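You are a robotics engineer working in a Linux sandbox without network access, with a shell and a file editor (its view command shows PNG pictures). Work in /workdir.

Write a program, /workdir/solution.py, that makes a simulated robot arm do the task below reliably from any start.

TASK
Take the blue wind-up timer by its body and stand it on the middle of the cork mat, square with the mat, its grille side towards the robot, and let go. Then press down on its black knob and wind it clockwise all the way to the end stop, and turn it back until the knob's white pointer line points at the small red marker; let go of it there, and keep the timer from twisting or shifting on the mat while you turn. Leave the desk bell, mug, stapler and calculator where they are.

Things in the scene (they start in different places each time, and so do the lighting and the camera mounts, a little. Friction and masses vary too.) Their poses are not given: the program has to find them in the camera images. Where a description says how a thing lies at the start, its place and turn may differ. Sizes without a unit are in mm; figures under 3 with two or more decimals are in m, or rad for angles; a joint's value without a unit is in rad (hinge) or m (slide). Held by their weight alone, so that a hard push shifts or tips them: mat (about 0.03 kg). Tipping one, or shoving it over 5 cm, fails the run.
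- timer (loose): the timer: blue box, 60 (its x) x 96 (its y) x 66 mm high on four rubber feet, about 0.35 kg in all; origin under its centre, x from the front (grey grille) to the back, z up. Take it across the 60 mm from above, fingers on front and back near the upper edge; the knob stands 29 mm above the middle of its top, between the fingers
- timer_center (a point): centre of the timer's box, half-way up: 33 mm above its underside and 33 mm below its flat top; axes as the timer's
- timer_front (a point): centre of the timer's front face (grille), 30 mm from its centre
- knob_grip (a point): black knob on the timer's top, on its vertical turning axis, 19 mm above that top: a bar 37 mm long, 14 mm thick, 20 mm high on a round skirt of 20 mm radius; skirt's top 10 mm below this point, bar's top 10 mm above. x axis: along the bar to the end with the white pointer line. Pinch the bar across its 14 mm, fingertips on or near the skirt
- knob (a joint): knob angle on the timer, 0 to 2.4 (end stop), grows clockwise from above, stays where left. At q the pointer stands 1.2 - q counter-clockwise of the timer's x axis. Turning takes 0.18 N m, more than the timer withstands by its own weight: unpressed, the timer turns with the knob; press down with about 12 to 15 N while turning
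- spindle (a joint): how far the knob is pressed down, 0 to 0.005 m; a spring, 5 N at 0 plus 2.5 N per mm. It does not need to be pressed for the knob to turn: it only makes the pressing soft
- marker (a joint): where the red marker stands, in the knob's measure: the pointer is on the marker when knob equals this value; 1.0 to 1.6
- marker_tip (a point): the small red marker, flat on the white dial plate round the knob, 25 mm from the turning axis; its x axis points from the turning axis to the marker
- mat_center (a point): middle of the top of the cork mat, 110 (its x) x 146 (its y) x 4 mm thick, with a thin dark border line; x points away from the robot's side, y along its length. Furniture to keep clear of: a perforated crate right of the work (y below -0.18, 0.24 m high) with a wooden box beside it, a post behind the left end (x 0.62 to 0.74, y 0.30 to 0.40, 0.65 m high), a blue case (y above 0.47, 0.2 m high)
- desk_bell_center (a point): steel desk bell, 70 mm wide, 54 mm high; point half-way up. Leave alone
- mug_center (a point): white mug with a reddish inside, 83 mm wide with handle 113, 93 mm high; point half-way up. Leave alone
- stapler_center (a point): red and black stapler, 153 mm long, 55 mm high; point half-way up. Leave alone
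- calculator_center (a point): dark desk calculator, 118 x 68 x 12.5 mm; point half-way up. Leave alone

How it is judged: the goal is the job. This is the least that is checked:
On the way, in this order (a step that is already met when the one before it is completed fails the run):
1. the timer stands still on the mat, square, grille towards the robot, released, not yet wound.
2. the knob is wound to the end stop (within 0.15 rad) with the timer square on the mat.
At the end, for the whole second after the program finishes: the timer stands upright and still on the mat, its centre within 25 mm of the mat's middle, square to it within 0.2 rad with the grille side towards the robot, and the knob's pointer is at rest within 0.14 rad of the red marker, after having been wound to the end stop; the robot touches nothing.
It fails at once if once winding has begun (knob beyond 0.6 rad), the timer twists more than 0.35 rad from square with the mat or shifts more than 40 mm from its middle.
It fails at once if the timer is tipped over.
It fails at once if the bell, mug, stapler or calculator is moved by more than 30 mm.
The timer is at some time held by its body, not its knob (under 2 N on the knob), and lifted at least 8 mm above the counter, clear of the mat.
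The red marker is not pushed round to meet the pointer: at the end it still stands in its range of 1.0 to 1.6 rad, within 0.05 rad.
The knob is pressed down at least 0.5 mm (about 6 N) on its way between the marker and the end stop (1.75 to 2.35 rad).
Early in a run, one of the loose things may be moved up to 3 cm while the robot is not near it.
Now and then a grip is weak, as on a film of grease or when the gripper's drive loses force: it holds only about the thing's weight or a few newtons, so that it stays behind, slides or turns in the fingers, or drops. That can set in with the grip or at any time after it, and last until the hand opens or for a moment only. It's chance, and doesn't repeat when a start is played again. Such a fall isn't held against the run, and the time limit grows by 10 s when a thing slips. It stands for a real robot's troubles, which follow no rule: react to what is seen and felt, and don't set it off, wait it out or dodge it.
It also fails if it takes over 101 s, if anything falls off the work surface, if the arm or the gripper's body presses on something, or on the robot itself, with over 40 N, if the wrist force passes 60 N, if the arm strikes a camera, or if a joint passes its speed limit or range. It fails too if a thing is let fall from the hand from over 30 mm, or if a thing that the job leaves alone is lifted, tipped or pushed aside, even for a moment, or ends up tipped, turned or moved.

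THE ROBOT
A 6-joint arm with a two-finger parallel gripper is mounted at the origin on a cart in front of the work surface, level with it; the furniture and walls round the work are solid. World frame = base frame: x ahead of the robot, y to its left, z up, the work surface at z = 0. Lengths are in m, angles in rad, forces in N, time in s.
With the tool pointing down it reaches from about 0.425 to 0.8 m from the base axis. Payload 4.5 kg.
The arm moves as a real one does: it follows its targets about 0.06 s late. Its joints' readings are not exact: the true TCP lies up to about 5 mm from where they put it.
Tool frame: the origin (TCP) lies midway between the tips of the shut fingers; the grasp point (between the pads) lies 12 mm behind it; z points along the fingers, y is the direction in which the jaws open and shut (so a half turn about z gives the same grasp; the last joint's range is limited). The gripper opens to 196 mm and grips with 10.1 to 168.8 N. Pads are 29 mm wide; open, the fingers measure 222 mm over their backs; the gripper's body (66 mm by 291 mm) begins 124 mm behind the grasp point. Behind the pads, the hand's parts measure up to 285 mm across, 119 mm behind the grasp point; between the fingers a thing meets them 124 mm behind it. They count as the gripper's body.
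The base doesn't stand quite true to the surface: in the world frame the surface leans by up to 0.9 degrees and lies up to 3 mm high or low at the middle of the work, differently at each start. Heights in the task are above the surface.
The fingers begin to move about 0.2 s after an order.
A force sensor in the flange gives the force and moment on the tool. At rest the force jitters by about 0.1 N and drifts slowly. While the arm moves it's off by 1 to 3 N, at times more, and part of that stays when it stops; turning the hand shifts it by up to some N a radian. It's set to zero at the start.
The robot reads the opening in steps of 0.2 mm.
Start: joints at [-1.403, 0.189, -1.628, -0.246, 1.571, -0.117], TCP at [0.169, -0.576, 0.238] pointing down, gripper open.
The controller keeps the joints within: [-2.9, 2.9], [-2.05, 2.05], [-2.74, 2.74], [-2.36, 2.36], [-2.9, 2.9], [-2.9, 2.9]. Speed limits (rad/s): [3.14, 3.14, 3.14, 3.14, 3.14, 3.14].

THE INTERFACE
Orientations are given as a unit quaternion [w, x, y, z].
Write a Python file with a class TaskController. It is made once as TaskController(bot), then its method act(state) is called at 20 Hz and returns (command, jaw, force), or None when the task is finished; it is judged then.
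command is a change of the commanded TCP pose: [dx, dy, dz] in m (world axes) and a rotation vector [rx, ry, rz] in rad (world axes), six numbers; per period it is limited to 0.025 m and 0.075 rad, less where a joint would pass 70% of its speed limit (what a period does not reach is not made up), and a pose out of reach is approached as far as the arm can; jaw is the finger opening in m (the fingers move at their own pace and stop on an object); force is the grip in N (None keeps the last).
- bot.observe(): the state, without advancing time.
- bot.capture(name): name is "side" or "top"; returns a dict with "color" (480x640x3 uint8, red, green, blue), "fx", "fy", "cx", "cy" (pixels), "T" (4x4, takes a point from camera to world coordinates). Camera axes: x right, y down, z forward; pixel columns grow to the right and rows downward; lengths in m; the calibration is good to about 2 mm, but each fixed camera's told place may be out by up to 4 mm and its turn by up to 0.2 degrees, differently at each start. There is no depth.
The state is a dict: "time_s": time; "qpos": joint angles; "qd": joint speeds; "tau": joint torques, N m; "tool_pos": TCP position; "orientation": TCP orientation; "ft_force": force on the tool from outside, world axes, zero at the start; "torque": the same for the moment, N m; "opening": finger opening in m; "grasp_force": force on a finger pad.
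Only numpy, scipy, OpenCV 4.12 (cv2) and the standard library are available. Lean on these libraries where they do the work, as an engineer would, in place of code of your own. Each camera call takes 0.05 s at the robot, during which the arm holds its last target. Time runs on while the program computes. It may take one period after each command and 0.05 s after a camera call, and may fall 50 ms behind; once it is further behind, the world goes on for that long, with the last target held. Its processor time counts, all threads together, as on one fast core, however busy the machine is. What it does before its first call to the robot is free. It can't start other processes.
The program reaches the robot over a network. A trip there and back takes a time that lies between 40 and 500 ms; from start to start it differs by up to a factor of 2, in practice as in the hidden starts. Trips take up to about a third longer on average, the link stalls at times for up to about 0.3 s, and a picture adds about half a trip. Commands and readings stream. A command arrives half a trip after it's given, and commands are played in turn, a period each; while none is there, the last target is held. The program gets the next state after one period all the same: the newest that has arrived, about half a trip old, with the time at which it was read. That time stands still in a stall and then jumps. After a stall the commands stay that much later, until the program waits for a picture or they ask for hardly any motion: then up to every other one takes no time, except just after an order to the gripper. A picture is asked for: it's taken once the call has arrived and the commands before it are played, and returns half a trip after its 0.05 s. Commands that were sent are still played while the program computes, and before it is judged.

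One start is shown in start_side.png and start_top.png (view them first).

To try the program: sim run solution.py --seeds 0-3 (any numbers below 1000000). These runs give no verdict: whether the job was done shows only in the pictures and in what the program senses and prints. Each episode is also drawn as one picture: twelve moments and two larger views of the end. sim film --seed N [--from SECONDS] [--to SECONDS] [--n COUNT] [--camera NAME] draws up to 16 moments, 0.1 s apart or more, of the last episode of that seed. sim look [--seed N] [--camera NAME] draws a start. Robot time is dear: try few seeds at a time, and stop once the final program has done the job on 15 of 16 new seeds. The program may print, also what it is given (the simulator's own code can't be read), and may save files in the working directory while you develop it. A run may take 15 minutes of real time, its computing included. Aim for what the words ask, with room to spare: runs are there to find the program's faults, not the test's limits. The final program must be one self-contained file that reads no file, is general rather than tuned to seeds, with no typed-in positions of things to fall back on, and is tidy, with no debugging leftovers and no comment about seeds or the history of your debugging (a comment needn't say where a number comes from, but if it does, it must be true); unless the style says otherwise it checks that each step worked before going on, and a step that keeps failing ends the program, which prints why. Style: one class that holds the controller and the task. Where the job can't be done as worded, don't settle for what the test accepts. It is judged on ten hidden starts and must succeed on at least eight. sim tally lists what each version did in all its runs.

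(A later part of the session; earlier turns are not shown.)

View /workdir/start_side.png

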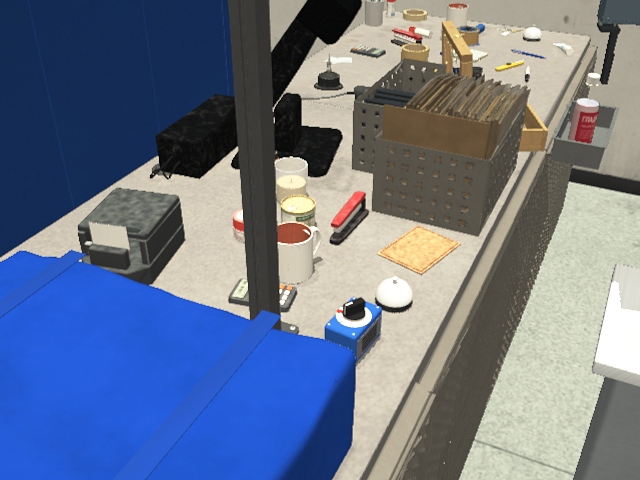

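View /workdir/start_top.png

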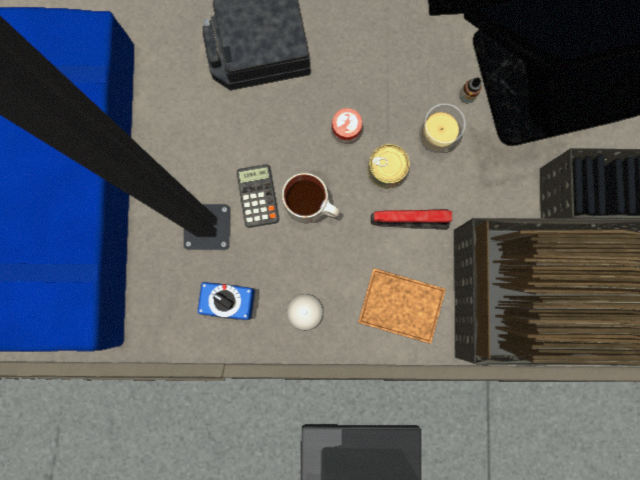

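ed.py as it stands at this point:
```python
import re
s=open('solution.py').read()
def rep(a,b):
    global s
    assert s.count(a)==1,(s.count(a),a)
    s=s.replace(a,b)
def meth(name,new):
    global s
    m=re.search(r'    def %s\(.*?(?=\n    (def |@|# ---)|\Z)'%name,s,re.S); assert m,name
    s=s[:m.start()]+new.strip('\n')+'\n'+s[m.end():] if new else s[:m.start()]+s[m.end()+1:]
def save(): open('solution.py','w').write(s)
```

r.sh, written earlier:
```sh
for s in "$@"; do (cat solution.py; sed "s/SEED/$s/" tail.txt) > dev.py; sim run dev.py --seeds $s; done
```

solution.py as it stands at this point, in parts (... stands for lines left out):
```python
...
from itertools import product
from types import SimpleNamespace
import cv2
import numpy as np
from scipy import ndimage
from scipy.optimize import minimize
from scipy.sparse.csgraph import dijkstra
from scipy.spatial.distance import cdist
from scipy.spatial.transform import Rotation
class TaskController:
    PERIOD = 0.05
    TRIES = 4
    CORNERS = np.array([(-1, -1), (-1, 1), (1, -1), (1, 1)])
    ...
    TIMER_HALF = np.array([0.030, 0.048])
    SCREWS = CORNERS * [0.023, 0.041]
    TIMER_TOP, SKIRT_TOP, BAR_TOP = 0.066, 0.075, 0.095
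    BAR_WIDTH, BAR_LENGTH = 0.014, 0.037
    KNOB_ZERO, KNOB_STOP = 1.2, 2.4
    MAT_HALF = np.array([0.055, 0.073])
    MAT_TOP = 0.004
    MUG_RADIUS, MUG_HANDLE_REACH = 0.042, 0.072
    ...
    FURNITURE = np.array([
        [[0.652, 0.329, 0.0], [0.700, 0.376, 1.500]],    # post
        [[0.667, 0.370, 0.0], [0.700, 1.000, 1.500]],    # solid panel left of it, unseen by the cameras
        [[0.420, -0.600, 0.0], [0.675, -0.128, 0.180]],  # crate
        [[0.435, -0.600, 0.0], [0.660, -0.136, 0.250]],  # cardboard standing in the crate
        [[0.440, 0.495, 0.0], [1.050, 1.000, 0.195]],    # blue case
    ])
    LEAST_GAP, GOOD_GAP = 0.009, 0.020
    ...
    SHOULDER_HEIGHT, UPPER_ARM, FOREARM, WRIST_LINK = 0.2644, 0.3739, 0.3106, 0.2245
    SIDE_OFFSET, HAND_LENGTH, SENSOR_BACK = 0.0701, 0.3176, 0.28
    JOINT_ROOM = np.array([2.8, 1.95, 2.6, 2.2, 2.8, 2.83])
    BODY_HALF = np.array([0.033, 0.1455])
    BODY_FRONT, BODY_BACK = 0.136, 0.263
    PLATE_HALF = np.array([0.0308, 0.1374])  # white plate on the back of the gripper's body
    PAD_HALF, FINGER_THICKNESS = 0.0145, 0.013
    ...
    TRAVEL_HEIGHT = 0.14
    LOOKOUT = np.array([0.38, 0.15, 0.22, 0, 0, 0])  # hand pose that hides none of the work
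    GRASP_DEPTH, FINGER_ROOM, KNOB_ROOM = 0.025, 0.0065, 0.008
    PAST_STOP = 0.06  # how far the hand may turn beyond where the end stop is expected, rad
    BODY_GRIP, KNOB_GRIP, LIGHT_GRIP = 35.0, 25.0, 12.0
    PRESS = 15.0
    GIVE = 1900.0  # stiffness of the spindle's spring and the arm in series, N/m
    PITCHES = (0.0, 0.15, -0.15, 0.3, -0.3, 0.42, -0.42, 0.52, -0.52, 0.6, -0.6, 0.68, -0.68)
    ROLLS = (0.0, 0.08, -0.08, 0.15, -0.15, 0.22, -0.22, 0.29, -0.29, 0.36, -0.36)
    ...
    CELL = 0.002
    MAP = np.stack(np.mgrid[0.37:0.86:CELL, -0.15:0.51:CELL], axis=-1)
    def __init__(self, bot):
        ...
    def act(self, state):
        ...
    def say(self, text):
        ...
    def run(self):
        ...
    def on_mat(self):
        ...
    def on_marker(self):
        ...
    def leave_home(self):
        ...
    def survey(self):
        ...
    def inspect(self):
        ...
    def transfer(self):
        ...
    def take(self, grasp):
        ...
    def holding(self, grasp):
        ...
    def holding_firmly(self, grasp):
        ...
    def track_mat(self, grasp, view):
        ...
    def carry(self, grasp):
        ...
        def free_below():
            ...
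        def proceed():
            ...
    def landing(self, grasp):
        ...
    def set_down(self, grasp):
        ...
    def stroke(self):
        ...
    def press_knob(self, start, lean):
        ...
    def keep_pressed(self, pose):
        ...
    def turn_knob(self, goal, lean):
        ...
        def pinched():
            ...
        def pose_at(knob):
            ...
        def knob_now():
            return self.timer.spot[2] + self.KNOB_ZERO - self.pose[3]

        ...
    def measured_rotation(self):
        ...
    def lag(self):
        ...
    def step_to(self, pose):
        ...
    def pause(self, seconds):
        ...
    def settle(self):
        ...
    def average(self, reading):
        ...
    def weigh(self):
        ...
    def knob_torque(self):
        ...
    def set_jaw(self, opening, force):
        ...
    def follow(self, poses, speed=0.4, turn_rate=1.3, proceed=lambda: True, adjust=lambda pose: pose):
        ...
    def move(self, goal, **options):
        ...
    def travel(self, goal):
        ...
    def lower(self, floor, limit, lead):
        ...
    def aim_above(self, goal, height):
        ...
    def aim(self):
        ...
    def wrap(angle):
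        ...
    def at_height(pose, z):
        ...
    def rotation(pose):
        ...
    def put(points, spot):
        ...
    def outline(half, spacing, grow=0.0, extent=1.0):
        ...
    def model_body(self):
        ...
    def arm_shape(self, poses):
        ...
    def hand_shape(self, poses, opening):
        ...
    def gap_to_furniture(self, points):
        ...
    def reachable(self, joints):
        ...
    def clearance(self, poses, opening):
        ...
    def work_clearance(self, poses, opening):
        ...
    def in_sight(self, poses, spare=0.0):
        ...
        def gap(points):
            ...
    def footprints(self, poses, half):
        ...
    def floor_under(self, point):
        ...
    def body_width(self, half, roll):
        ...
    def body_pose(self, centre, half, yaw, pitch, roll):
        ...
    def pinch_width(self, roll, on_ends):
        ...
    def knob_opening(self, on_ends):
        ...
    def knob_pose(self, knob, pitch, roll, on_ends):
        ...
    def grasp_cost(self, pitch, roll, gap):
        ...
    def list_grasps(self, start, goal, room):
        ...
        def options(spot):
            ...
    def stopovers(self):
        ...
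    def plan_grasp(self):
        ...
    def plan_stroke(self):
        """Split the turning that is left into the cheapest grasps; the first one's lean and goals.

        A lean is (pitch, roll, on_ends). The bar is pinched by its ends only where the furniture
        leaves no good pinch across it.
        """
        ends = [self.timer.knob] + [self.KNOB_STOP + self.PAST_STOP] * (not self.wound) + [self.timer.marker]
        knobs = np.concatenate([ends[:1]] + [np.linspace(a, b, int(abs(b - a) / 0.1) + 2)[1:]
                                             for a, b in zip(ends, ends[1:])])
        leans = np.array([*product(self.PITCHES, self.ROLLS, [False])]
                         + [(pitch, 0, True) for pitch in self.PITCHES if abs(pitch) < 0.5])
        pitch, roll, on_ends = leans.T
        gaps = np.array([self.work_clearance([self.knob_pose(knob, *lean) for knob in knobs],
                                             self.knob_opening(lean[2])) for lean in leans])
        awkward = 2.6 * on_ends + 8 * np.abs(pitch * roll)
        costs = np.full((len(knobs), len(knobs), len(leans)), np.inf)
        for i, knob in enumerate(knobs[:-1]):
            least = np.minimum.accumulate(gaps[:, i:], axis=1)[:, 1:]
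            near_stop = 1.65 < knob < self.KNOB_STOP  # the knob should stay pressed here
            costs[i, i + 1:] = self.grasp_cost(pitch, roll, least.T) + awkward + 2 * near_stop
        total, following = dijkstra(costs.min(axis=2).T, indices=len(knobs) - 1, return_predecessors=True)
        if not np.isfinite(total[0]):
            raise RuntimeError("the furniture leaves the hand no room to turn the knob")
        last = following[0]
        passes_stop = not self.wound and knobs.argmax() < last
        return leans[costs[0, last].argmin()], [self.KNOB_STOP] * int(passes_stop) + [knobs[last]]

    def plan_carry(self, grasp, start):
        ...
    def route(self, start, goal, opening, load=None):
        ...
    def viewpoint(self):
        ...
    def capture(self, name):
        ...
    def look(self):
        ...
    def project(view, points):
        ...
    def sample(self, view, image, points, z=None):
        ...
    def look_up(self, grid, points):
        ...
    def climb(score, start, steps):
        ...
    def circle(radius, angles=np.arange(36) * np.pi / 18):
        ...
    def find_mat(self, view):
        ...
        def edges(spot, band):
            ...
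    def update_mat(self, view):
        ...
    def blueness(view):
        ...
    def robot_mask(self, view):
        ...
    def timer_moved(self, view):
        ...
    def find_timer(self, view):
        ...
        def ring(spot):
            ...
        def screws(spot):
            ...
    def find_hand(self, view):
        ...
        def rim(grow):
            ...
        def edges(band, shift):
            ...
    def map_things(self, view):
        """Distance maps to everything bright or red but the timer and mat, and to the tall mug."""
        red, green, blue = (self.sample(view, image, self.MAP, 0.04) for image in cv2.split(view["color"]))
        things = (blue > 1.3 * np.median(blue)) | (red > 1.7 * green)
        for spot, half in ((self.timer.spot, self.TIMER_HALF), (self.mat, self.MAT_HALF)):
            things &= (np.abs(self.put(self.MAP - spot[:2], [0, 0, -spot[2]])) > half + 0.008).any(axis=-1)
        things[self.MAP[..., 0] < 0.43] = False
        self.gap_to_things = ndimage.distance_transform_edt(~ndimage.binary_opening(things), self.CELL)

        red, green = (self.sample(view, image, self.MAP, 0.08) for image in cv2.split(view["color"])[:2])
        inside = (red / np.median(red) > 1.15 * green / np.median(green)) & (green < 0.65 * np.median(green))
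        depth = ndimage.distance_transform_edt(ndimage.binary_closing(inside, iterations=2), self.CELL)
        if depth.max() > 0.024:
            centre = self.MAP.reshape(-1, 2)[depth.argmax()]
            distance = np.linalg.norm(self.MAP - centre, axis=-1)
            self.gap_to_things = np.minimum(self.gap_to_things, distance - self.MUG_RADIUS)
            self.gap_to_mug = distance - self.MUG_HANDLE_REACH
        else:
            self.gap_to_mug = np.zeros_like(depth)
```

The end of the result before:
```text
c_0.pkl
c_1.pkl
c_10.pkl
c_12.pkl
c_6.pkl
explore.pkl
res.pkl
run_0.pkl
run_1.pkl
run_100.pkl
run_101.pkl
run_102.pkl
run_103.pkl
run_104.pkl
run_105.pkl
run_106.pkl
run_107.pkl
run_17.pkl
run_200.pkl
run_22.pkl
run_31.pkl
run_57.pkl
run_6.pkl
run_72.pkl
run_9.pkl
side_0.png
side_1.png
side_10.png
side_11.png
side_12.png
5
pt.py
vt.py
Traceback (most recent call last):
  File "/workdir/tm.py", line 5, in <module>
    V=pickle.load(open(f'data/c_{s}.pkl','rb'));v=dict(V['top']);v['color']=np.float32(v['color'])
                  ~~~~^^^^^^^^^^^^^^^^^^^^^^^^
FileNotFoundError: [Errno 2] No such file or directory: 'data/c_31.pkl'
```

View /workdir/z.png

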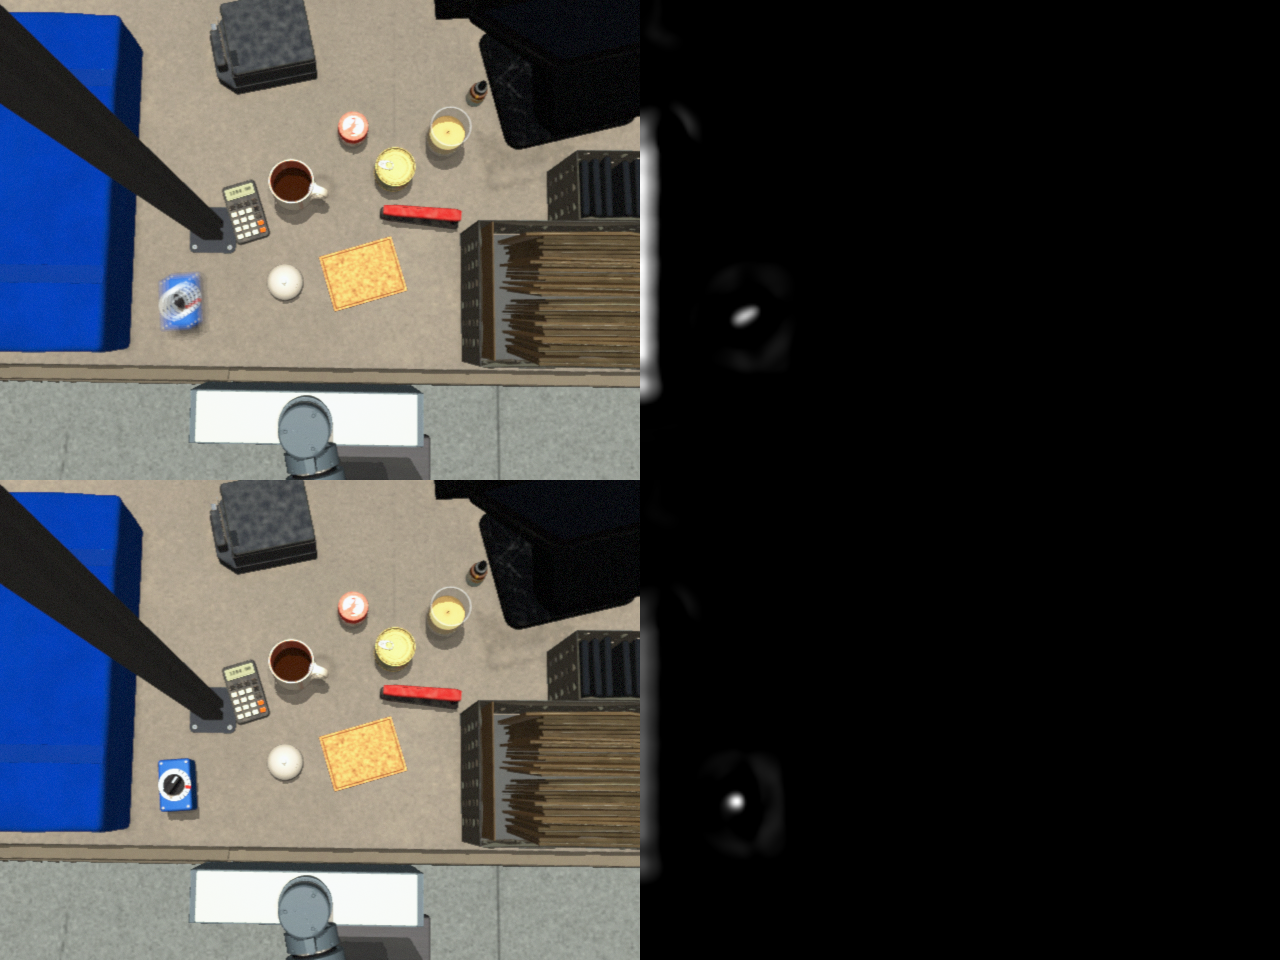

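```bash
cd /workdir && cat vt.py; ls data/top_* | wc -l
```

```text
import cv2,numpy as np,pickle,time
from solution import TaskController as C
np.set_printoptions(precision=4,suppress=True,linewidth=160)
ref=pickle.load(open('data/c_0.pkl','rb'))['top']
sift=cv2.SIFT_create(); k0,d0=sift.detectAndCompute(cv2.cvtColor(ref['color'],cv2.COLOR_RGB2GRAY),None)
def view(s):
    I=cv2.imread(f'data/top_{s}.png')
    k,d=sift.detectAndCompute(cv2.cvtColor(I,cv2.COLOR_BGR2GRAY),None)
    m=cv2.BFMatcher(crossCheck=True).match(d,d0)
    A,_=cv2.estimateAffinePartial2D(np.array([k[x.queryIdx].pt for x in m]),np.array([k0[x.trainIdx].pt for x in m]))
    return dict(ref,color=cv2.warpAffine(I,A,(640,480),flags=cv2.INTER_CUBIC)[...,::-1].astype('f4'))
c=C(None);res={};out=[];out2=[]
for s in range(80):
    v=view(s);t=time.process_time()
    c.mat=c.find_mat(v);t1=time.process_time()
    if c.mat is None: print(s,'no mat');continue
    c.timer=c.find_timer(v);t2=time.process_time()
    if c.timer is None: print(s,'no timer',c.quality);continue
    c.map_things(v)
    print(s,c.mat,c.timer.spot,'%.2f %.2f'%(c.timer.knob,c.timer.marker),np.round(c.quality,2),'%.2f %.2f'%(t1-t,t2-t1),c.gap_to_mug.max()>0)
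    res[s]=(c.mat,c.timer,c.gap_to_things,c.gap_to_mug)
    G=np.stack(np.mgrid[.04:-.04:-.0005,.055:-.055:-.0005],-1)
    out.append(np.stack([c.sample(v,v['color'][...,i],c.put(G,c.timer.spot),.066) for i in (2,1,0)],-1))
    I=np.stack([c.sample(v,v['color'][...,i],c.MAP,.004) for i in (2,1,0)],-1).astype('u1')
    I[c.gap_to_things==0]=(255,0,255); I[abs(c.gap_to_mug)<.002]=(0,255,255)
    for p in c.put(c.outline(c.MAT_HALF,.005),c.mat): I[tuple(((p-c.MAP[0,0])/c.CELL).round().astype(int))]=(255,0,0)
    out2.append(I[::-1,::-1])
pickle.dump(res,open('data/res.pkl','wb'))
cv2.imwrite('z.png',np.vstack([np.hstack(out2[i*5:i*5+5]) for i in range(5)]))
M=np.mean(out,0);cv2.imwrite('z2.png',cv2.resize(M,None,fx=4,fy=4))
for sx,sy in c.SCREWS:
    w=np.maximum(M[...,2]-110,0)*(np.linalg.norm(G-[sx,sy],axis=-1)<.0045);print((G*w[...,None]).sum((0,1))/w.sum())
l,p=pickle.load(open('data/explore.pkl','rb'))
for st,k,_ in p:
    c.state=st;k=dict(k,color=k['color'].astype('f4'));o=c.find_hand(k);print(o)
    for ax,a in((1,np.arange(.13,.15,.0002)),(0,np.arange(.025,.038,.0002))):
      for sg in(1,-1):
        P=np.zeros((len(a),20,3));P[...,2]=-c.BODY_BACK;P[...,ax]=sg*a[:,None];P[...,1-ax]=np.linspace(-.02,.02,20)+(0 if ax else .1)
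        g=c.sample(k,k['color'][...,0],P@c.measured_rotation().as_matrix().T+st['tool_pos']+o).mean(1);d=np.gradient(g);w=np.maximum(-d+.5*d.min(),0)
        print('   %.4f'%np.average(a,weights=w+1e-9),end='')
    print()
80
```

```bash
cd /workdir && cat > e11.py <<'E'
from ed import *
rep('''        self.gap_to_things = ndimage.distance_transform_edt(~ndimage.binary_opening(things), self.CELL)
''','''        things = ndimage.binary_closing(ndimage.binary_opening(things), iterations=2)
        cores = ndimage.binary_erosion(things, iterations=3)  # specks such as screw heads have none
        things = ndimage.binary_propagation(cores, mask=things)
        self.gap_to_things = ndimage.distance_transform_edt(~things, self.CELL)
''')
save()
E
python3 e11.py; cp data/res.pkl data/res_old.pkl
sed -e 's/,np.round(c.quality,2)//; s/,c.quality//' vt.py | sed '/^M=np.mean/,$d' > vt2.py; OMP_NUM_THREADS=1 python3 vt2.py | grep -c True; OMP_NUM_THREADS=1 python3 pt.py > pt.txt; grep -c FAIL pt.txt; grep -E "^(31|79|271) " pt.txt; head -80 pt.txt | grep -c ENDS; head -80 pt.txt | grep TURN; awk 'length>110' solution.py
```

View /workdir/z.png

```text
79
7
31 [ 0.56 -0.02 -0.23][0.59 0.3  3.02] pick[-1.69  0.15  0.  ]   [2.02 6.14] r2 c2 r1 |[ 0.   -0.36  0.  ][2.4  1.34] r1 22mm r1 0.9s
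79 [ 0.5   0.01 -0.09][ 0.58  0.39 -0.01] pick[ 3.13  0.15 -0.29] ENDS ROLLBOTH [2.58 1.4 ] r1 c1 r1 TURN pick[ 0.96 -0.42  0.  ]   [1.21 1.21] r2 c3 r1 |[ 0.   -0.15  0.  ][2.4  1.59] r1 19mm r1 1.2s
271 [ 0.56 -0.02 -0.18][0.6  0.32 3.66]  FAIL the hand has no room to bring the timer to the mat 1.6s
6
10 [0.61 0.35 0.24][ 0.51 -0.05  0.46] pick[2.03 0.15 0.  ]   [2.07 9.44] r1 c1 r1 TURN pick[ 0.24 -0.3   0.15] ENDS ROLLBOTH [8.06 2.67] r1 c1 r1  FAIL the furniture leaves the hand no room to turn the knob 0.8s
79 [ 0.5   0.01 -0.09][ 0.58  0.39 -0.01] pick[ 3.13  0.15 -0.29] ENDS ROLLBOTH [2.58 1.4 ] r1 c1 r1 TURN pick[ 0.96 -0.42  0.  ]   [1.21 1.21] r2 c3 r1 |[ 0.   -0.15  0.  ][2.4  1.59] r1 19mm r1 1.2s
        yield from self.set_jaw(max(self.state["opening"], self.pinch_width(*lean[1:])) + 0.004, self.KNOB_GRIP)
```

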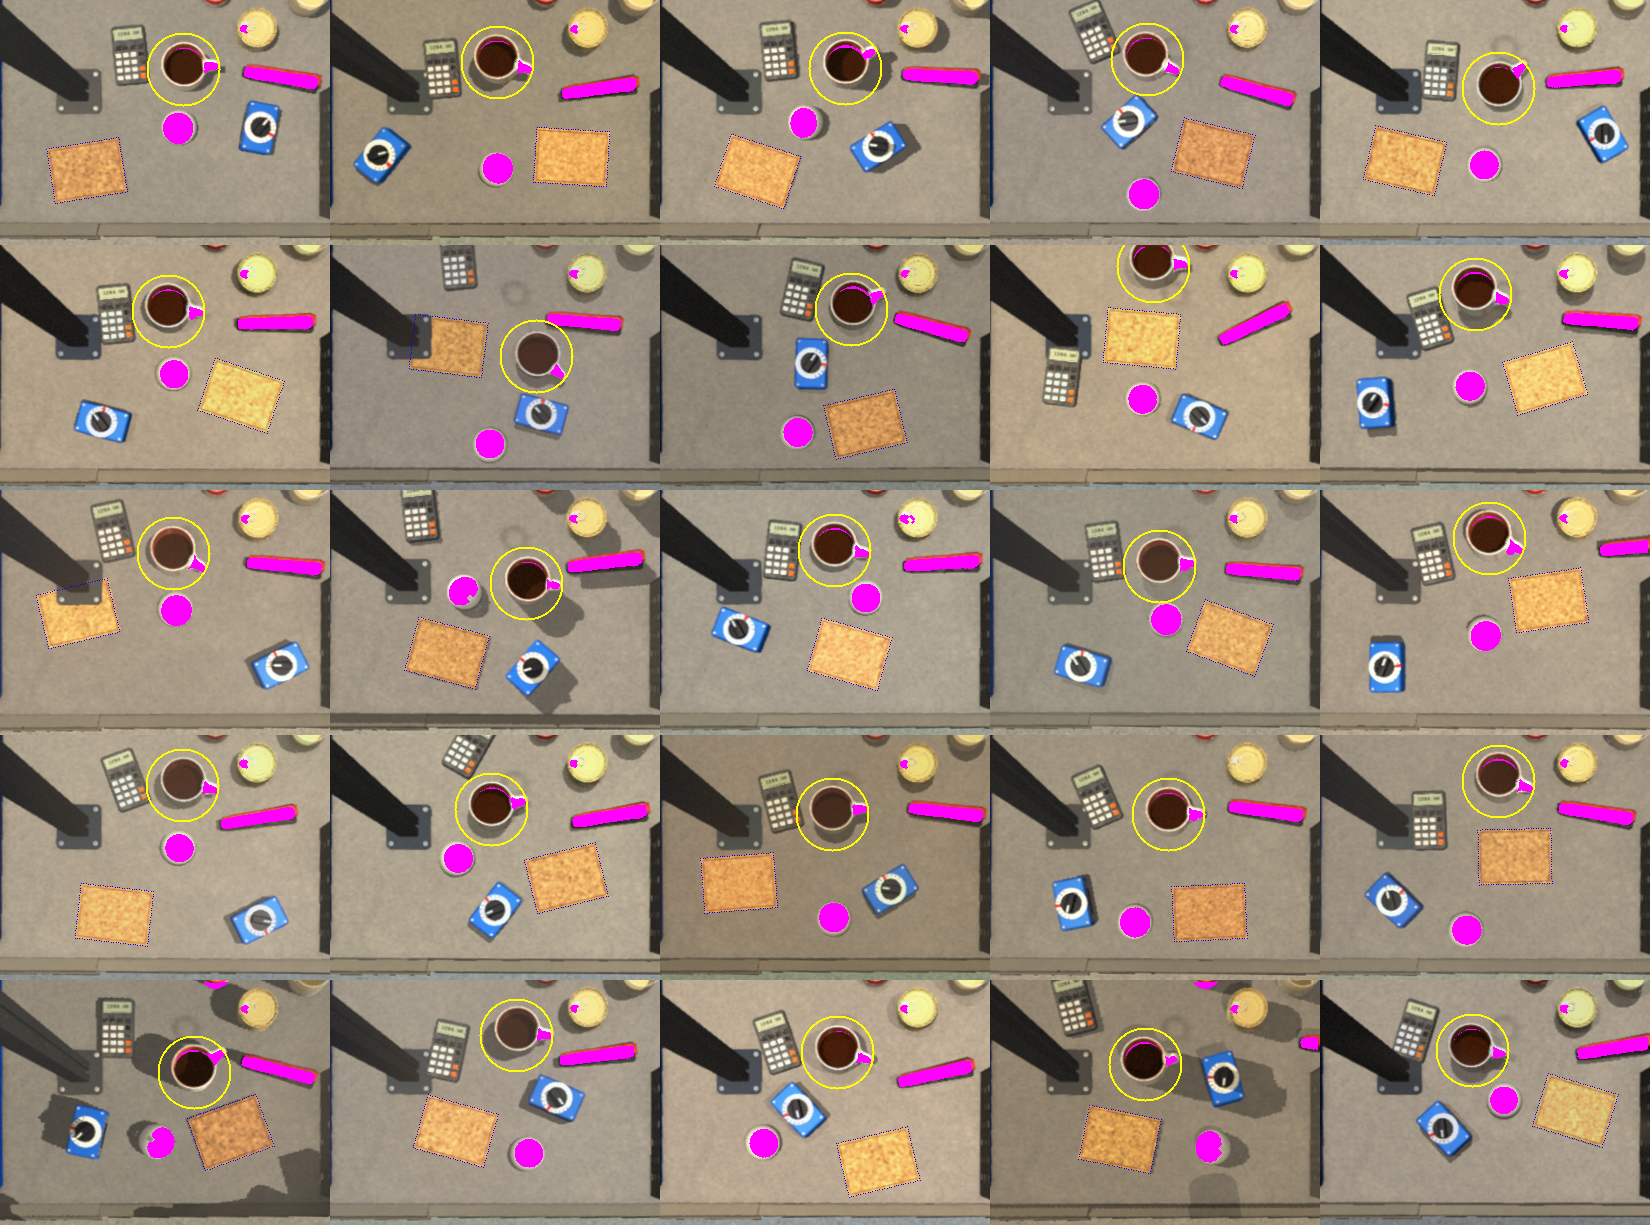

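```bash
cd /workdir && cat > e12.py <<'E'
from ed import *
rep('''        things = ndimage.binary_closing(ndimage.binary_opening(things), iterations=2)
''','''        things = ndimage.binary_closing(ndimage.binary_opening(things), np.ones((9, 9)))  # joins the keys
''')
rep('''        yield from self.set_jaw(max(self.state["opening"], self.pinch_width(*lean[1:])) + 0.004, self.KNOB_GRIP)
''','''        width = max(self.state["opening"], self.pinch_width(*lean[1:]))
        yield from self.set_jaw(width + 0.004, self.KNOB_GRIP)
''')
save()
E
python3 e12.py; OMP_NUM_THREADS=1 python3 vt2.py | grep -c True; OMP_NUM_THREADS=1 python3 pt.py > pt.txt; grep -c FAIL pt.txt; grep -E "^(31|79|271) " pt.txt; awk 'length>110' solution.py
```

View /workdir/z.png

```text
79
7
31 [ 0.56 -0.02 -0.23][0.59 0.3  3.02] pick[-1.69  0.15  0.  ]   [2.02 6.14] r2 c2 r1 |[ 0.   -0.36  0.  ][2.4  1.34] r1 22mm r1 0.9s
79 [ 0.5   0.01 -0.09][ 0.58  0.39 -0.01] pick[ 3.13  0.15 -0.29] ENDS ROLLBOTH [2.58 1.4 ] r1 c1 r1 TURN pick[ 0.96 -0.42  0.  ]   [1.21 1.21] r2 c3 r1 |[ 0.   -0.15  0.  ][2.4  1.59] r1 19mm r1 1.3s
271 [ 0.56 -0.02 -0.18][0.6  0.32 3.66]  FAIL the hand has no room to bring the timer to the mat 0.8s
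```

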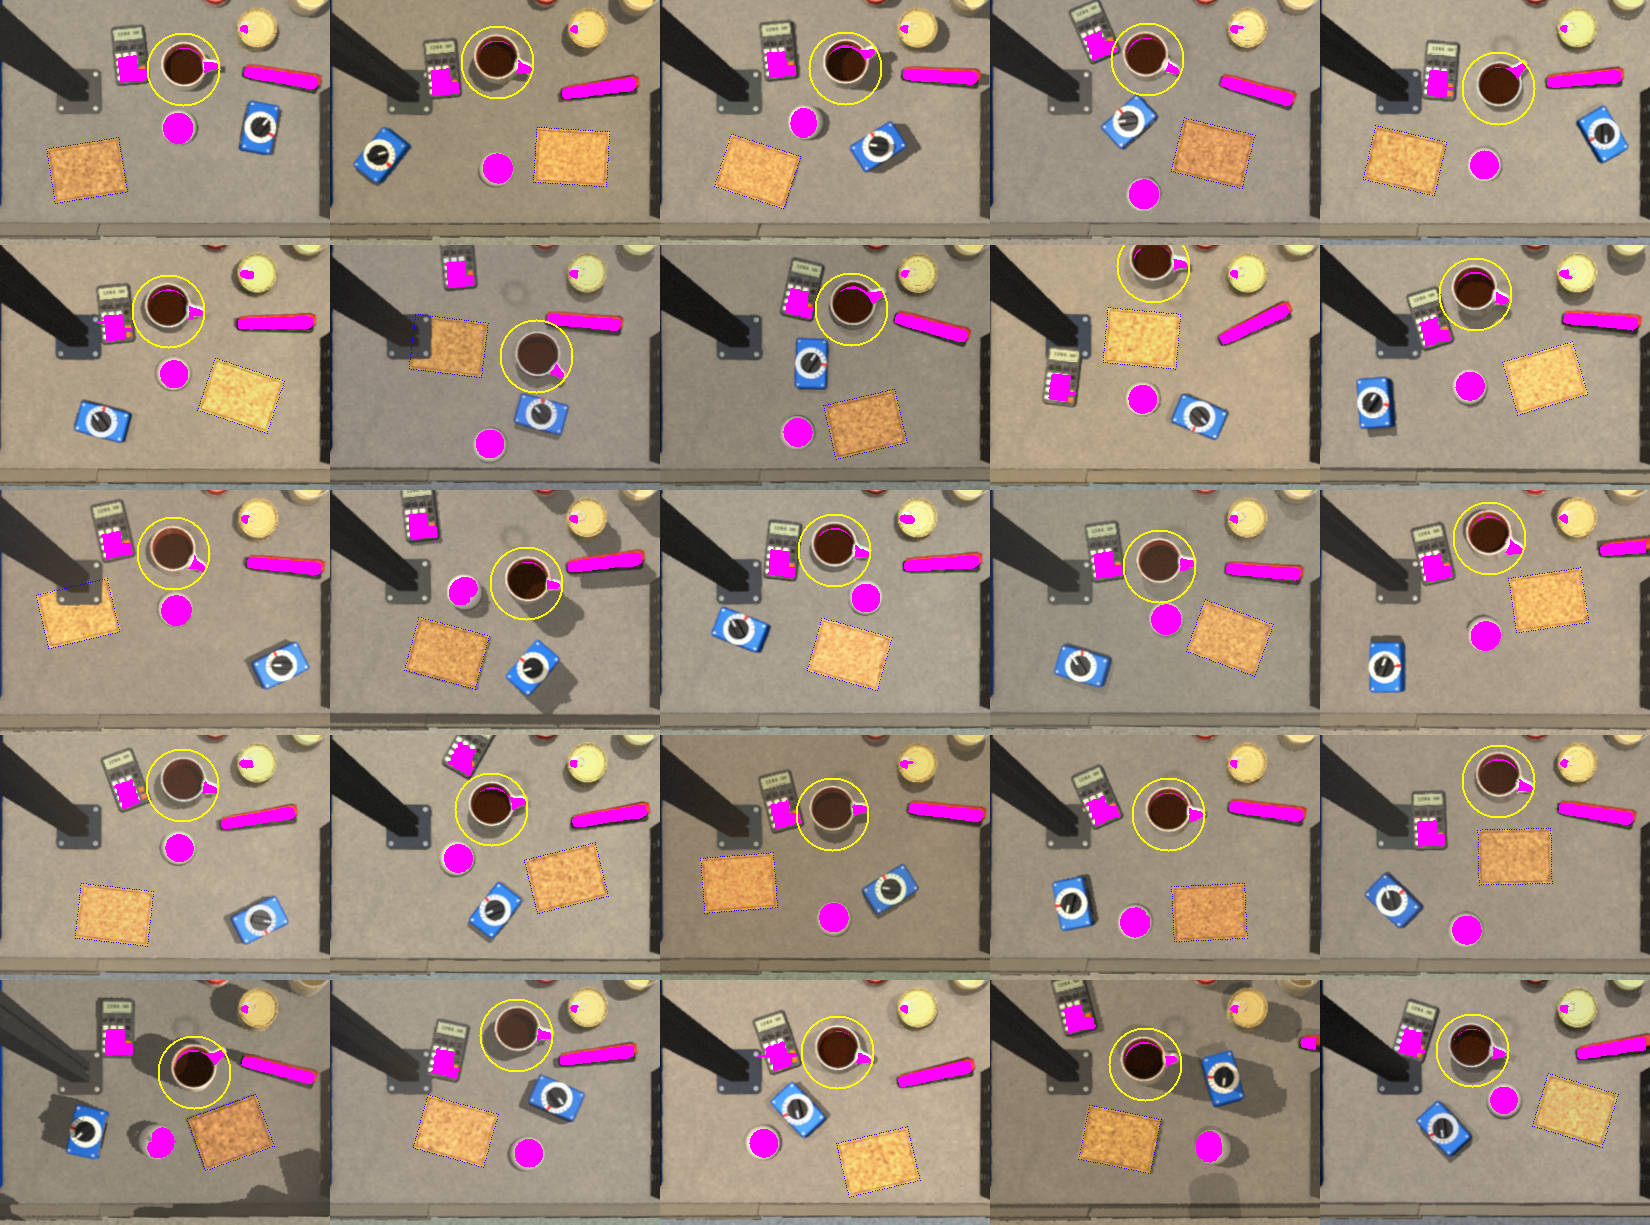

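```bash
cd /workdir && python3 - <<'E'
from ed import *
rep('''        things = ndimage.binary_closing(ndimage.binary_opening(things), np.ones((9, 9)))  # joins the keys
        cores = ndimage.binary_erosion(things, iterations=3)  # specks such as screw heads have none
        things = ndimage.binary_propagation(cores, mask=things)
''','''        # Join the calculator's keys into one patch, then drop specks such as screw heads.
        things = ndimage.binary_closing(ndimage.binary_opening(things), np.ones((9, 9)))
        things = ndimage.binary_propagation(ndimage.binary_erosion(things, iterations=3), mask=things)
''')
save()
E
bash r.sh 200 38 | grep -vE "s    (mat|hand|moved)"
```

```text
seed 200: stopped at 80.50 s: the arm or the gripper's body pressed on something with over 40 N (gripper body/arm wrist3 on post_left_c0) (80.5 s, 2.08 s of it while the program computed)
  peaks (forces smoothed over 0.04 s; joint_speed as a share of its limit): {'wrist_N': 56.28, 'joint_speed': 0.5}
  printed:
      3.9 s    timer [0.6312 0.0766 1.2289] 0.079
      7.0 s  the timer has been moved
      8.4 s    timer [0.6403 0.0488 1.2263] 0.082
      8.4 s  timer 275.5 mm and +1.311 rad from the mat's middle, knob 0.08, marker 1.44
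     25.2 s    timer [0.6395 0.0512 2.4239] 0.113
     25.2 s  timer 273.1 mm and +2.509 rad from the mat's middle, knob 0.11, marker 1.44
     44.7 s    timer [ 0.6093  0.3238 -0.087 ] 0.075
     44.7 s  timer 6.4 mm and -0.000 rad from the mat's middle, knob 0.07, marker 1.44
     57.4 s    timer [ 0.6079  0.3253 -0.0765] 1.542
     57.4 s  timer 6.9 mm and +0.019 rad from the mat's middle, knob 1.56, marker 1.43
     67.1 s    timer [ 0.6083  0.3263 -0.0625] 1.604
     67.1 s  timer 7.9 mm and +0.046 rad from the mat's middle, knob 1.63, marker 1.43
seed 200 drawn, picture: /workdir/pics/film_47_200.png
1 run
seed 38: ran (44.78 s, 0.92 s of it while the program computed)
  peaks (forces smoothed over 0.04 s; joint_speed as a share of its limit): {'wrist_N': 18.51, 'joint_speed': 0.53}
  printed:
      4.0 s    timer [ 0.5357 -0.0093  0.1584] 0.172
     24.6 s    timer [0.5579 0.2827 0.0026] 0.164
     24.6 s  timer 7.8 mm and +0.006 rad from the mat's middle, knob 0.16, marker 1.32
     38.3 s  end stop felt with the hand at 2.45
     43.3 s    timer [0.5571 0.2851 0.0002] 1.257
     43.3 s  timer 2.9 mm and +0.020 rad from the mat's middle, knob 1.29, marker 1.32
     43.3 s  done
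seed 38 drawn, picture: /workdir/pics/film_48_38.png
1 run
```

View /workdir/pics/film_47_200.png

```bash
cd /workdir && ls -la data/run_200.pkl data/run_38.pkl; cat show.py; python3 show.py 38 24 42 8; cat > p200.py <<'E'
import numpy as np
from types import SimpleNamespace as N
from solution import TaskController as C
np.set_printoptions(precision=3,suppress=True,linewidth=200)
c=C(None);c.mat=np.array([.615,.323,-.087])
for sp,k in (([0.6093,0.3238,-0.087],.075),([0.6079,0.3253,-0.0765],1.56),([0.6083,0.3263,-0.0625],1.63)):
    c.timer=N(spot=np.array(sp),knob=k,marker=1.43);c.wound=False
    while not c.wound or abs(c.timer.knob-c.timer.marker)>.01:
        l,g=c.plan_stroke();P=np.array([c.knob_pose(k,*l) for k in np.linspace(c.timer.knob,g[0],9)])
        print(l,np.array(g),1000*c.gap_to_furniture(c.hand_shape(P,c.knob_opening(l[2]))),1000*(c.gap_to_furniture(c.arm_shape(P)[1])-.04))
        c.wound|=max(g)>=2.4;c.timer.knob=min(g[-1],2.4)
    print()
E
python3 p200.py
```

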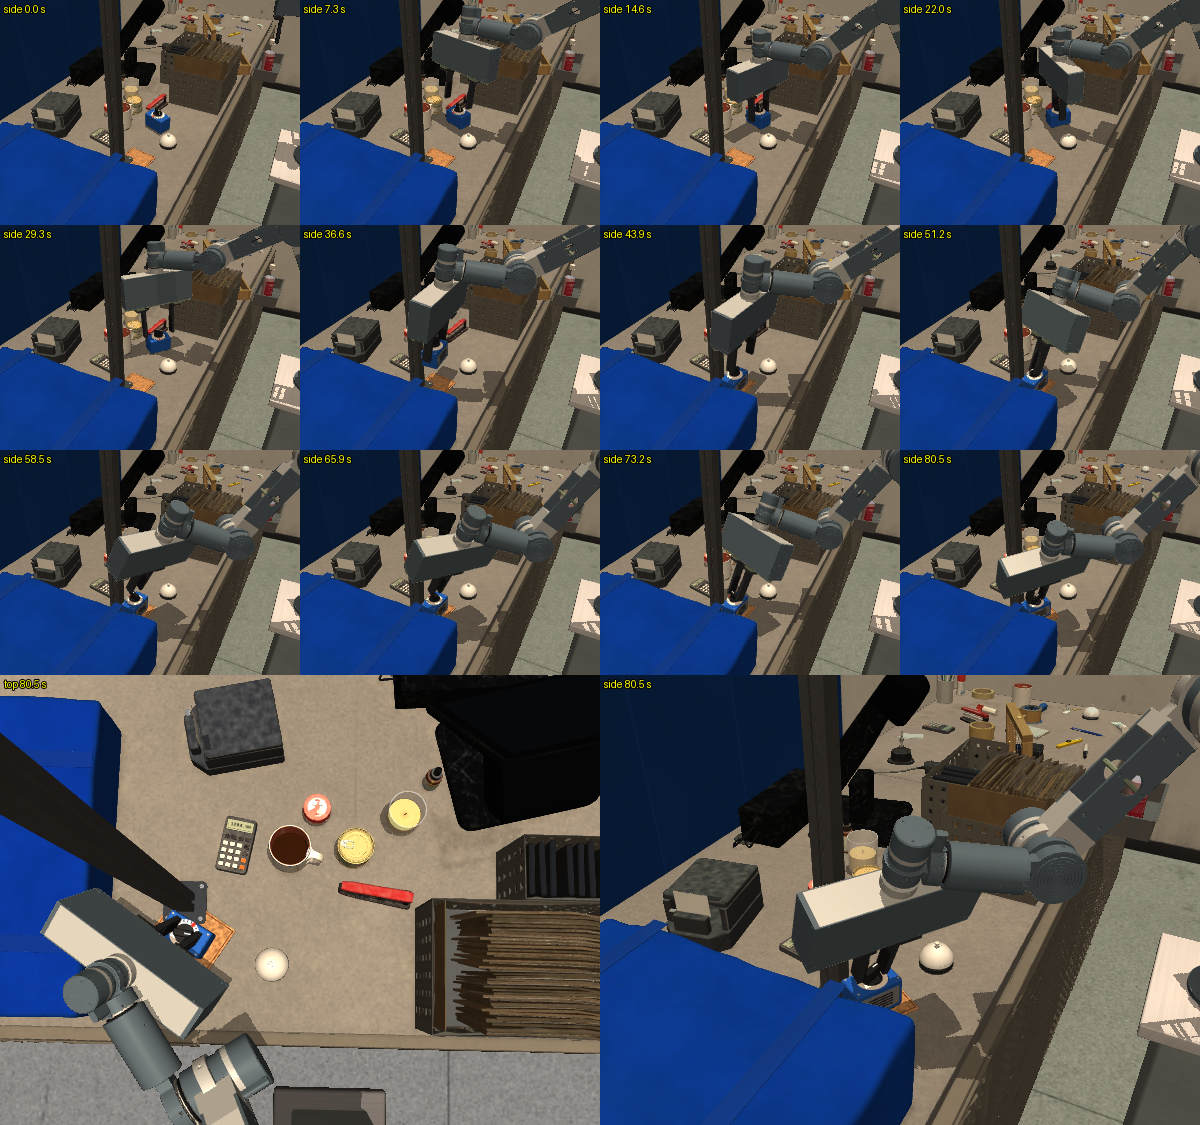

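```text
-rw-r--r-- 1 agent agent 12628165 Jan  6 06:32 data/run_200.pkl
-rw-r--r-- 1 agent agent  6958560 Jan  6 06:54 data/run_38.pkl
import pickle,sys,numpy as np
from scipy.spatial.transform import Rotation as R
L,V=pickle.load(open(f'data/run_{sys.argv[1]}.pkl','rb'));a,b,k=map(float,sys.argv[2:5])
for st,p,j,g,n in L[::int(k)]:
    if a<=st['time_s']<=b:
        print('%.2f z%.1f/%.1f yaw%.3f/%.3f F%5.1f%5.1f%5.1f Tz%.2f o%.1f g%.1f'%(st['time_s'],p[2]*1e3,st['tool_pos'][2]*1e3,p[3],(R.from_quat(st['orientation'],scalar_first=True)*R.from_euler('x',np.pi)).as_euler('ZXY')[0],*st['ft_force'],st['torque'][2],st['opening']*1e3,st['grasp_force']),'/'.join(n.split('/')[1:3]))
24.01 z140.0/140.4 yaw1.568/1.572 F  0.2  2.5 -0.3 Tz-0.01 o72.9 g0.0 aim_above/travel
25.53 z140.0/141.6 yaw1.281/1.503 F -0.1  0.2 -0.4 Tz0.03 o68.1 g0.0 aim_above/travel
25.93 z140.0/141.7 yaw1.038/1.154 F  2.1  2.1 -0.1 Tz-0.03 o30.0 g0.0 aim_above/travel
26.32 z121.0/130.8 yaw1.038/1.040 F  1.1  1.3 -0.0 Tz-0.04 o30.0 g0.0 aim_above/aim
26.99 z121.0/121.3 yaw1.038/1.038 F  1.3  1.4  0.1 Tz-0.04 o30.0 g0.0 press_knob/lower
27.37 z116.5/121.3 yaw1.038/1.038 F  1.2  1.6 -0.0 Tz-0.03 o30.0 g0.0 press_knob/lower
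27.78 z109.2/115.5 yaw1.038/1.038 F  1.3  1.3  1.4 Tz-0.02 o30.0 g0.0 press_knob/lower
28.18 z100.0/105.5 yaw1.038/1.038 F  0.6  1.1 -0.6 Tz-0.01 o30.0 g0.0 press_knob/lower
28.59 z100.0/100.3 yaw1.038/1.038 F  1.6  1.5  0.1 Tz-0.01 o30.0 g0.0 press_knob/lower
28.99 z99.1/100.3 yaw1.038/1.038 F  1.5  1.7  0.4 Tz-0.00 o25.0 g0.0 press_knob/lower
29.38 z94.1/97.8 yaw1.038/1.038 F  1.1  2.3 -0.2 Tz-0.04 o21.5 g0.0 press_knob/lower
29.78 z89.6/93.4 yaw1.038/1.038 F  1.5  1.4  0.5 Tz-0.00 o21.5 g0.0 press_knob/lower
30.18 z84.5/88.4 yaw1.038/1.038 F  0.1  1.9  2.6 Tz-0.01 o21.5 g1.3 press_knob/lower
30.59 z86.8/87.0 yaw1.038/1.038 F -0.1  0.2  7.7 Tz0.11 o21.5 g3.3 press_knob/weigh
30.98 z82.7/86.9 yaw1.038/1.038 F -0.8  0.2  8.4 Tz0.18 o21.5 g3.5 press_knob/set_jaw
31.39 z82.7/84.6 yaw1.038/1.039 F  2.3 -2.5 11.1 Tz0.10 o17.7 g9.7 press_knob/set_jaw
31.77 z82.7/84.7 yaw1.038/1.039 F  2.4 -2.9 10.7 Tz0.09 o17.7 g11.0 press_knob/weigh
32.18 z80.5/84.6 yaw1.038/1.039 F  2.1 -2.8 11.0 Tz0.11 o17.7 g11.0 press_knob/weigh
32.59 z80.5/83.0 yaw1.037/1.039 F -0.3 -3.8 14.6 Tz0.40 o17.7 g11.2 turn_knob/follow
32.98 z80.5/82.3 yaw0.950/1.020 F  0.5 -5.0 16.4 Tz0.44 o17.7 g11.5 turn_knob/follow
33.38 z80.5/82.5 yaw0.733/0.881 F  0.9 -1.5 14.6 Tz0.30 o17.7 g11.7 turn_knob/follow
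33.79 z80.5/82.7 yaw0.415/0.614 F  1.3 -1.7 14.9 Tz0.17 o17.7 g11.7 turn_knob/follow
34.18 z80.0/83.8 yaw0.037/0.281 F  1.0 -2.4 12.1 Tz0.07 o17.7 g11.0 turn_knob/follow
34.59 z79.3/83.3 yaw-0.355/-0.116 F  1.4 -3.7 13.9 Tz-0.03 o17.7 g10.8 turn_knob/follow
34.98 z79.2/83.0 yaw-0.709/-0.484 F -1.1 -4.3 14.4 Tz-0.11 o17.7 g10.2 turn_knob/follow
35.38 z79.2/83.0 yaw-0.980/-0.815 F  0.1 -3.4 15.1 Tz-0.20 o17.7 g9.4 turn_knob/follow
35.79 z79.3/82.2 yaw-1.135/-1.056 F -1.9 -3.9 17.8 Tz-0.17 o17.7 g9.8 turn_knob/follow
36.18 z79.6/82.3 yaw-1.162/-1.157 F -2.2 -3.1 17.3 Tz-0.15 o17.7 g9.8 turn_knob/average
36.59 z79.6/82.3 yaw-1.171/-1.162 F -2.0 -3.2 16.1 Tz-0.17 o17.7 g9.7 turn_knob
36.98 z79.6/82.3 yaw-1.195/-1.180 F -2.3 -2.9 17.2 Tz-0.18 o17.7 g9.7 turn_knob
37.39 z79.6/82.3 yaw-1.219/-1.204 F -2.9 -3.0 17.2 Tz-0.15 o17.7 g9.7 turn_knob
37.78 z79.8/82.3 yaw-1.243/-1.227 F -3.4 -3.5 17.5 Tz-0.08 o17.7 g10.9 turn_knob
38.17 z79.8/82.5 yaw-1.243/-1.243 F -2.1 -2.5 16.5 Tz0.03 o17.7 g11.2 turn_knob/average
38.59 z79.8/82.7 yaw-1.147/-1.236 F -3.2 -3.1 15.8 Tz-0.11 o17.7 g10.7 turn_knob/follow
38.98 z79.6/83.4 yaw-0.845/-1.066 F -1.6 -1.7 13.3 Tz-0.41 o17.7 g10.7 turn_knob/follow
39.38 z79.5/82.6 yaw-0.462/-0.727 F -0.9 -3.5 15.3 Tz-0.41 o17.7 g12.3 turn_knob/follow
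39.76 z79.5/82.2 yaw-0.159/-0.373 F  1.6 -2.6 15.4 Tz-0.49 o17.7 g12.8 turn_knob/follow
40.19 z79.5/82.1 yaw-0.063/-0.101 F  1.6 -2.3 15.6 Tz-0.49 o17.7 g14.0 turn_knob/average
40.58 z80.7/82.1 yaw-0.063/-0.062 F  2.4 -2.5 15.5 Tz-0.46 o17.7 g14.1 move/follow
40.99 z84.5/85.7 yaw-0.063/-0.063 F  2.2  0.8  7.3 Tz-0.18 o17.7 g10.5 set_jaw/pause
41.39 z84.5/86.0 yaw-0.063/-0.063 F  2.7  3.4  8.8 Tz-0.05 o22.3 g3.5 set_jaw/pause
41.79 z119.4/88.1 yaw-0.063/-0.064 F  1.5 -0.1 -1.4 Tz-0.04 o22.6 g0.0 move/follow
[-0.42  0.08  0.  ] [1.566] [14.456 18.828 24.174 29.844 35.535 32.523 27.254 21.443 17.253] [ 96.15  101.502 105.96  109.455 111.935 113.366 113.728 112.922 109.058]
[-0.42  0.    1.  ] [2.4   1.617] [10.659 14.998 19.307 23.57  27.771 31.899 35.941 39.886 41.05 ] [ 97.305 100.163 102.74  105.024 107.003 108.67  110.016 111.036 111.725]
[-0.42  0.08  0.  ] [1.43] [14.766 16.998 17.203 17.469 17.797 18.192 18.658 19.198 19.817] [107.326 108.146 108.908 109.612 110.257 110.843 111.37  111.838 112.245]

[-0.42  0.15  0.  ] [1.66] [20.273 20.027 19.786 19.549 19.315 19.085 18.859 18.637 17.242] [117.925 117.739 117.536 117.316 117.077 116.821 116.548 116.256 115.948]
[-0.42  0.    1.  ] [2.4   1.617] [12.959 16.811 20.651 24.459 28.223 31.93  35.573 39.142 42.629] [ 99.564 102.057 104.319 106.344 108.123 109.65  110.92  111.93  112.674]
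[-0.42  0.08  0.  ] [1.43] [16.058 16.215 16.425 16.692 17.02  17.414 17.879 18.42  19.041] [109.101 109.895 110.631 111.308 111.927 112.487 112.987 113.428 113.809]

[-0.42  0.    1.  ] [2.4   1.617] [10.061 14.066 18.069 22.043 25.973 29.847 33.656 37.388 41.036] [ 97.302 100.034 102.525 104.766 106.749 108.464 109.907 111.071 111.952]
[-0.42  0.08  0.  ] [1.43] [15.626 15.799 16.024 16.305 16.649 17.06  17.543 18.104 18.748] [109.182 109.942 110.643 111.285 111.869 112.393 112.858 113.263 113.608]
```

```bash
cd /workdir && sim film --seed 200 --from 77.5 --to 80.5 --n 12 --camera top; cat >> p200.py <<'E'
c.timer=N(spot=np.array([0.6083,0.3263,-0.0625]),knob=1.617,marker=1.43)
p=c.knob_pose(1.617,-.42,0,1);print(p)
for z in (p[2],.14):
    H=c.hand_shape(c.at_height(p,z)[None],.04)[0];H=H[:len(c.body_points)];print(H[np.argsort(-H[:,0])[:4]])
import pickle
c.views=pickle.load(open('data/c_0.pkl','rb'));c.pose=c.at_height(p,.14);c.jaw=.041
v=c.viewpoint();w=c.route(c.pose,v,c.jaw);print(w)
for a,b in zip(w,w[1:]):print(1000*c.clearance(np.linspace(a,b,12),.041))
E
python3 p200.py | tail -16; ls *.py
```

```text
picture: /workdir/pics/part_5_200.png

[-0.42  0.    1.  ] [2.4   1.617] [10.061 14.066 18.069 22.043 25.973 29.847 33.656 37.388 41.036] [ 97.302 100.034 102.525 104.766 106.749 108.464 109.907 111.071 111.952]
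[-0.42  0.08  0.  ] [1.43] [15.626 15.799 16.024 16.305 16.649 17.06  17.543 18.104 18.748] [109.182 109.942 110.643 111.285 111.869 112.393 112.858 113.263 113.608]

[ 0.608  0.326  0.082  1.091 -0.42   0.   ]
[[0.726 0.237 0.22 ]
 [0.726 0.237 0.22 ]
 [0.723 0.231 0.234]
 [0.72  0.226 0.214]]
[[0.726 0.237 0.278]
 [0.726 0.237 0.278]
 [0.723 0.231 0.292]
 [0.72  0.226 0.272]]
[[ 0.608  0.326  0.14   1.091 -0.42   0.   ]
 [ 0.608  0.226  0.14   1.091 -0.42   0.   ]]
[ 10.149  17.383  25.819  34.588  43.49   52.456  61.459  70.485  79.526  88.41   94.558 101.149]
b.py
d2.py
d9.py
dev.py
e1.py
e10.py
e11.py
e12.py
e2.py
e3.py
e4.py
e5.py
e6.py
e7.py
e8.py
e9.py
ed.py
f.py
h.py
k.py
mv.py
o.py
p200.py
probe.py
probe2.py
probe3.py
pt.py
pv.py
rp.py
show.py
soldbg.py
solution.py
t.py
tm.py
tq.py
vt.py
vt2.py
z.py
```

View /workdir/pics/part_5_200.png

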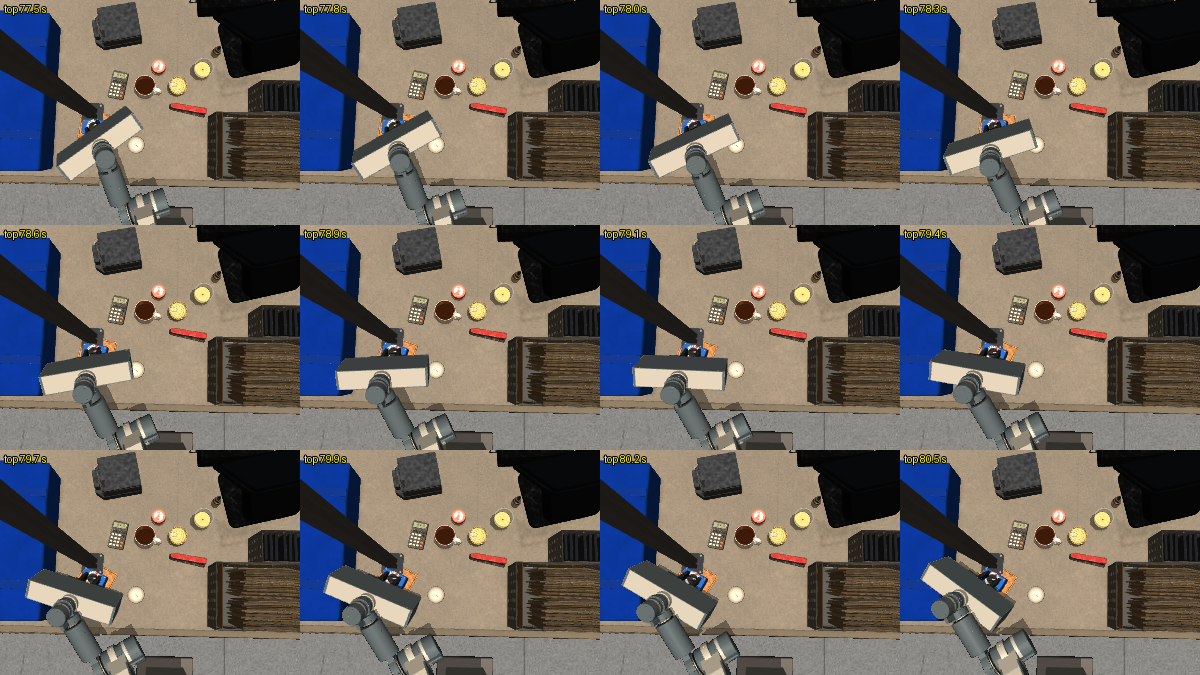

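```bash
cd /workdir && python3 - <<'E'
from ed import *
rep('''            return self.timer.spot[2] + self.KNOB_ZERO - self.pose[3]
''','''            return pose_at(0.0)[3] - self.pose[3]
''')
rep("near_stop = 1.65 < knob","near_stop = 1.7 < knob")
save()
E
OMP_NUM_THREADS=1 python3 pt.py > pt.txt; grep -c FAIL pt.txt; head -80 pt.txt | grep LONG; bash r.sh 200 | grep -vE "s    (mat|hand|moved)"
```

```text
7
6 [ 0.66  0.27 -0.12][ 0.52  0.09 -0.26] pick[ 1.31 -0.15  0.  ]   [12.42  4.23] r1 c2 r1 |[-0.42  0.    1.  ][2.4  1.06]LONG r1 25mm r1 0.5s
38 [ 0.56  0.28 -0.01][ 0.54 -0.01  0.15] pick[ 1.72 -0.15  0.  ]   [4.68 3.23] r1 c3 r1 |[0. 0. 0.][1.49] r1 27mm r2 |[0. 0. 1.][2.4  1.32]LONG r2 37mm r1 1.1s
49 [0.6  0.3  0.27][0.59 0.06 1.3 ] pick[ 1.3  -0.15  0.  ] ENDS  [10.22  3.89] r1 c2 r1 |[-0.15  0.    0.  ][1.67] r1 20mm r1 |[-0.15  0.    1.  ][2.4  1.67]LONG r1 23mm r1 |[-0.15  0.    0.  ][1.07] r1 21mm r1 1.5s
68 [0.56 0.31 0.01][0.54 0.03 0.15] pick[ 1.72 -0.3   0.  ]   [5.45 2.47] r1 c2 r1 |[0. 0. 0.][1.59] r1 21mm r2 |[-0.3  0.   1. ][2.4  1.13]LONG r2 61mm r1 1.1s
seed 200: ran (89.88 s, 2.08 s of it while the program computed)
  peaks (forces smoothed over 0.04 s; joint_speed as a share of its limit): {'wrist_N': 18.16, 'joint_speed': 0.5}
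  printed:
      3.9 s    timer [0.6312 0.0766 1.2289] 0.079
      6.8 s  the timer has been moved
      8.2 s    timer [0.6403 0.0488 1.2266] 0.084
      8.2 s  timer 275.5 mm and +1.311 rad from the mat's middle, knob 0.08, marker 1.45
     26.9 s    timer [0.6387 0.0515 2.4202] 0.087
     26.9 s  timer 272.7 mm and +2.505 rad from the mat's middle, knob 0.09, marker 1.44
     46.7 s    timer [ 0.6089  0.3239 -0.0837] 0.042
     46.7 s  timer 6.7 mm and +0.003 rad from the mat's middle, knob 0.04, marker 1.44
     59.8 s    timer [ 0.607   0.3256 -0.056 ] 1.569
     59.8 s  timer 7.9 mm and +0.038 rad from the mat's middle, knob 1.59, marker 1.44
     71.8 s  end stop felt with the hand at 2.43
     77.4 s    timer [ 0.6066  0.3263 -0.0639] 1.612
     77.4 s  timer 8.1 mm and +0.035 rad from the mat's middle, knob 1.63, marker 1.43
     88.4 s    timer [ 0.6072  0.3273 -0.045 ] 1.448
     88.4 s  timer 8.4 mm and +0.056 rad from the mat's middle, knob 1.45, marker 1.43
     88.4 s  done
seed 200 drawn, picture: /workdir/pics/film_49_200.png
1 run
```

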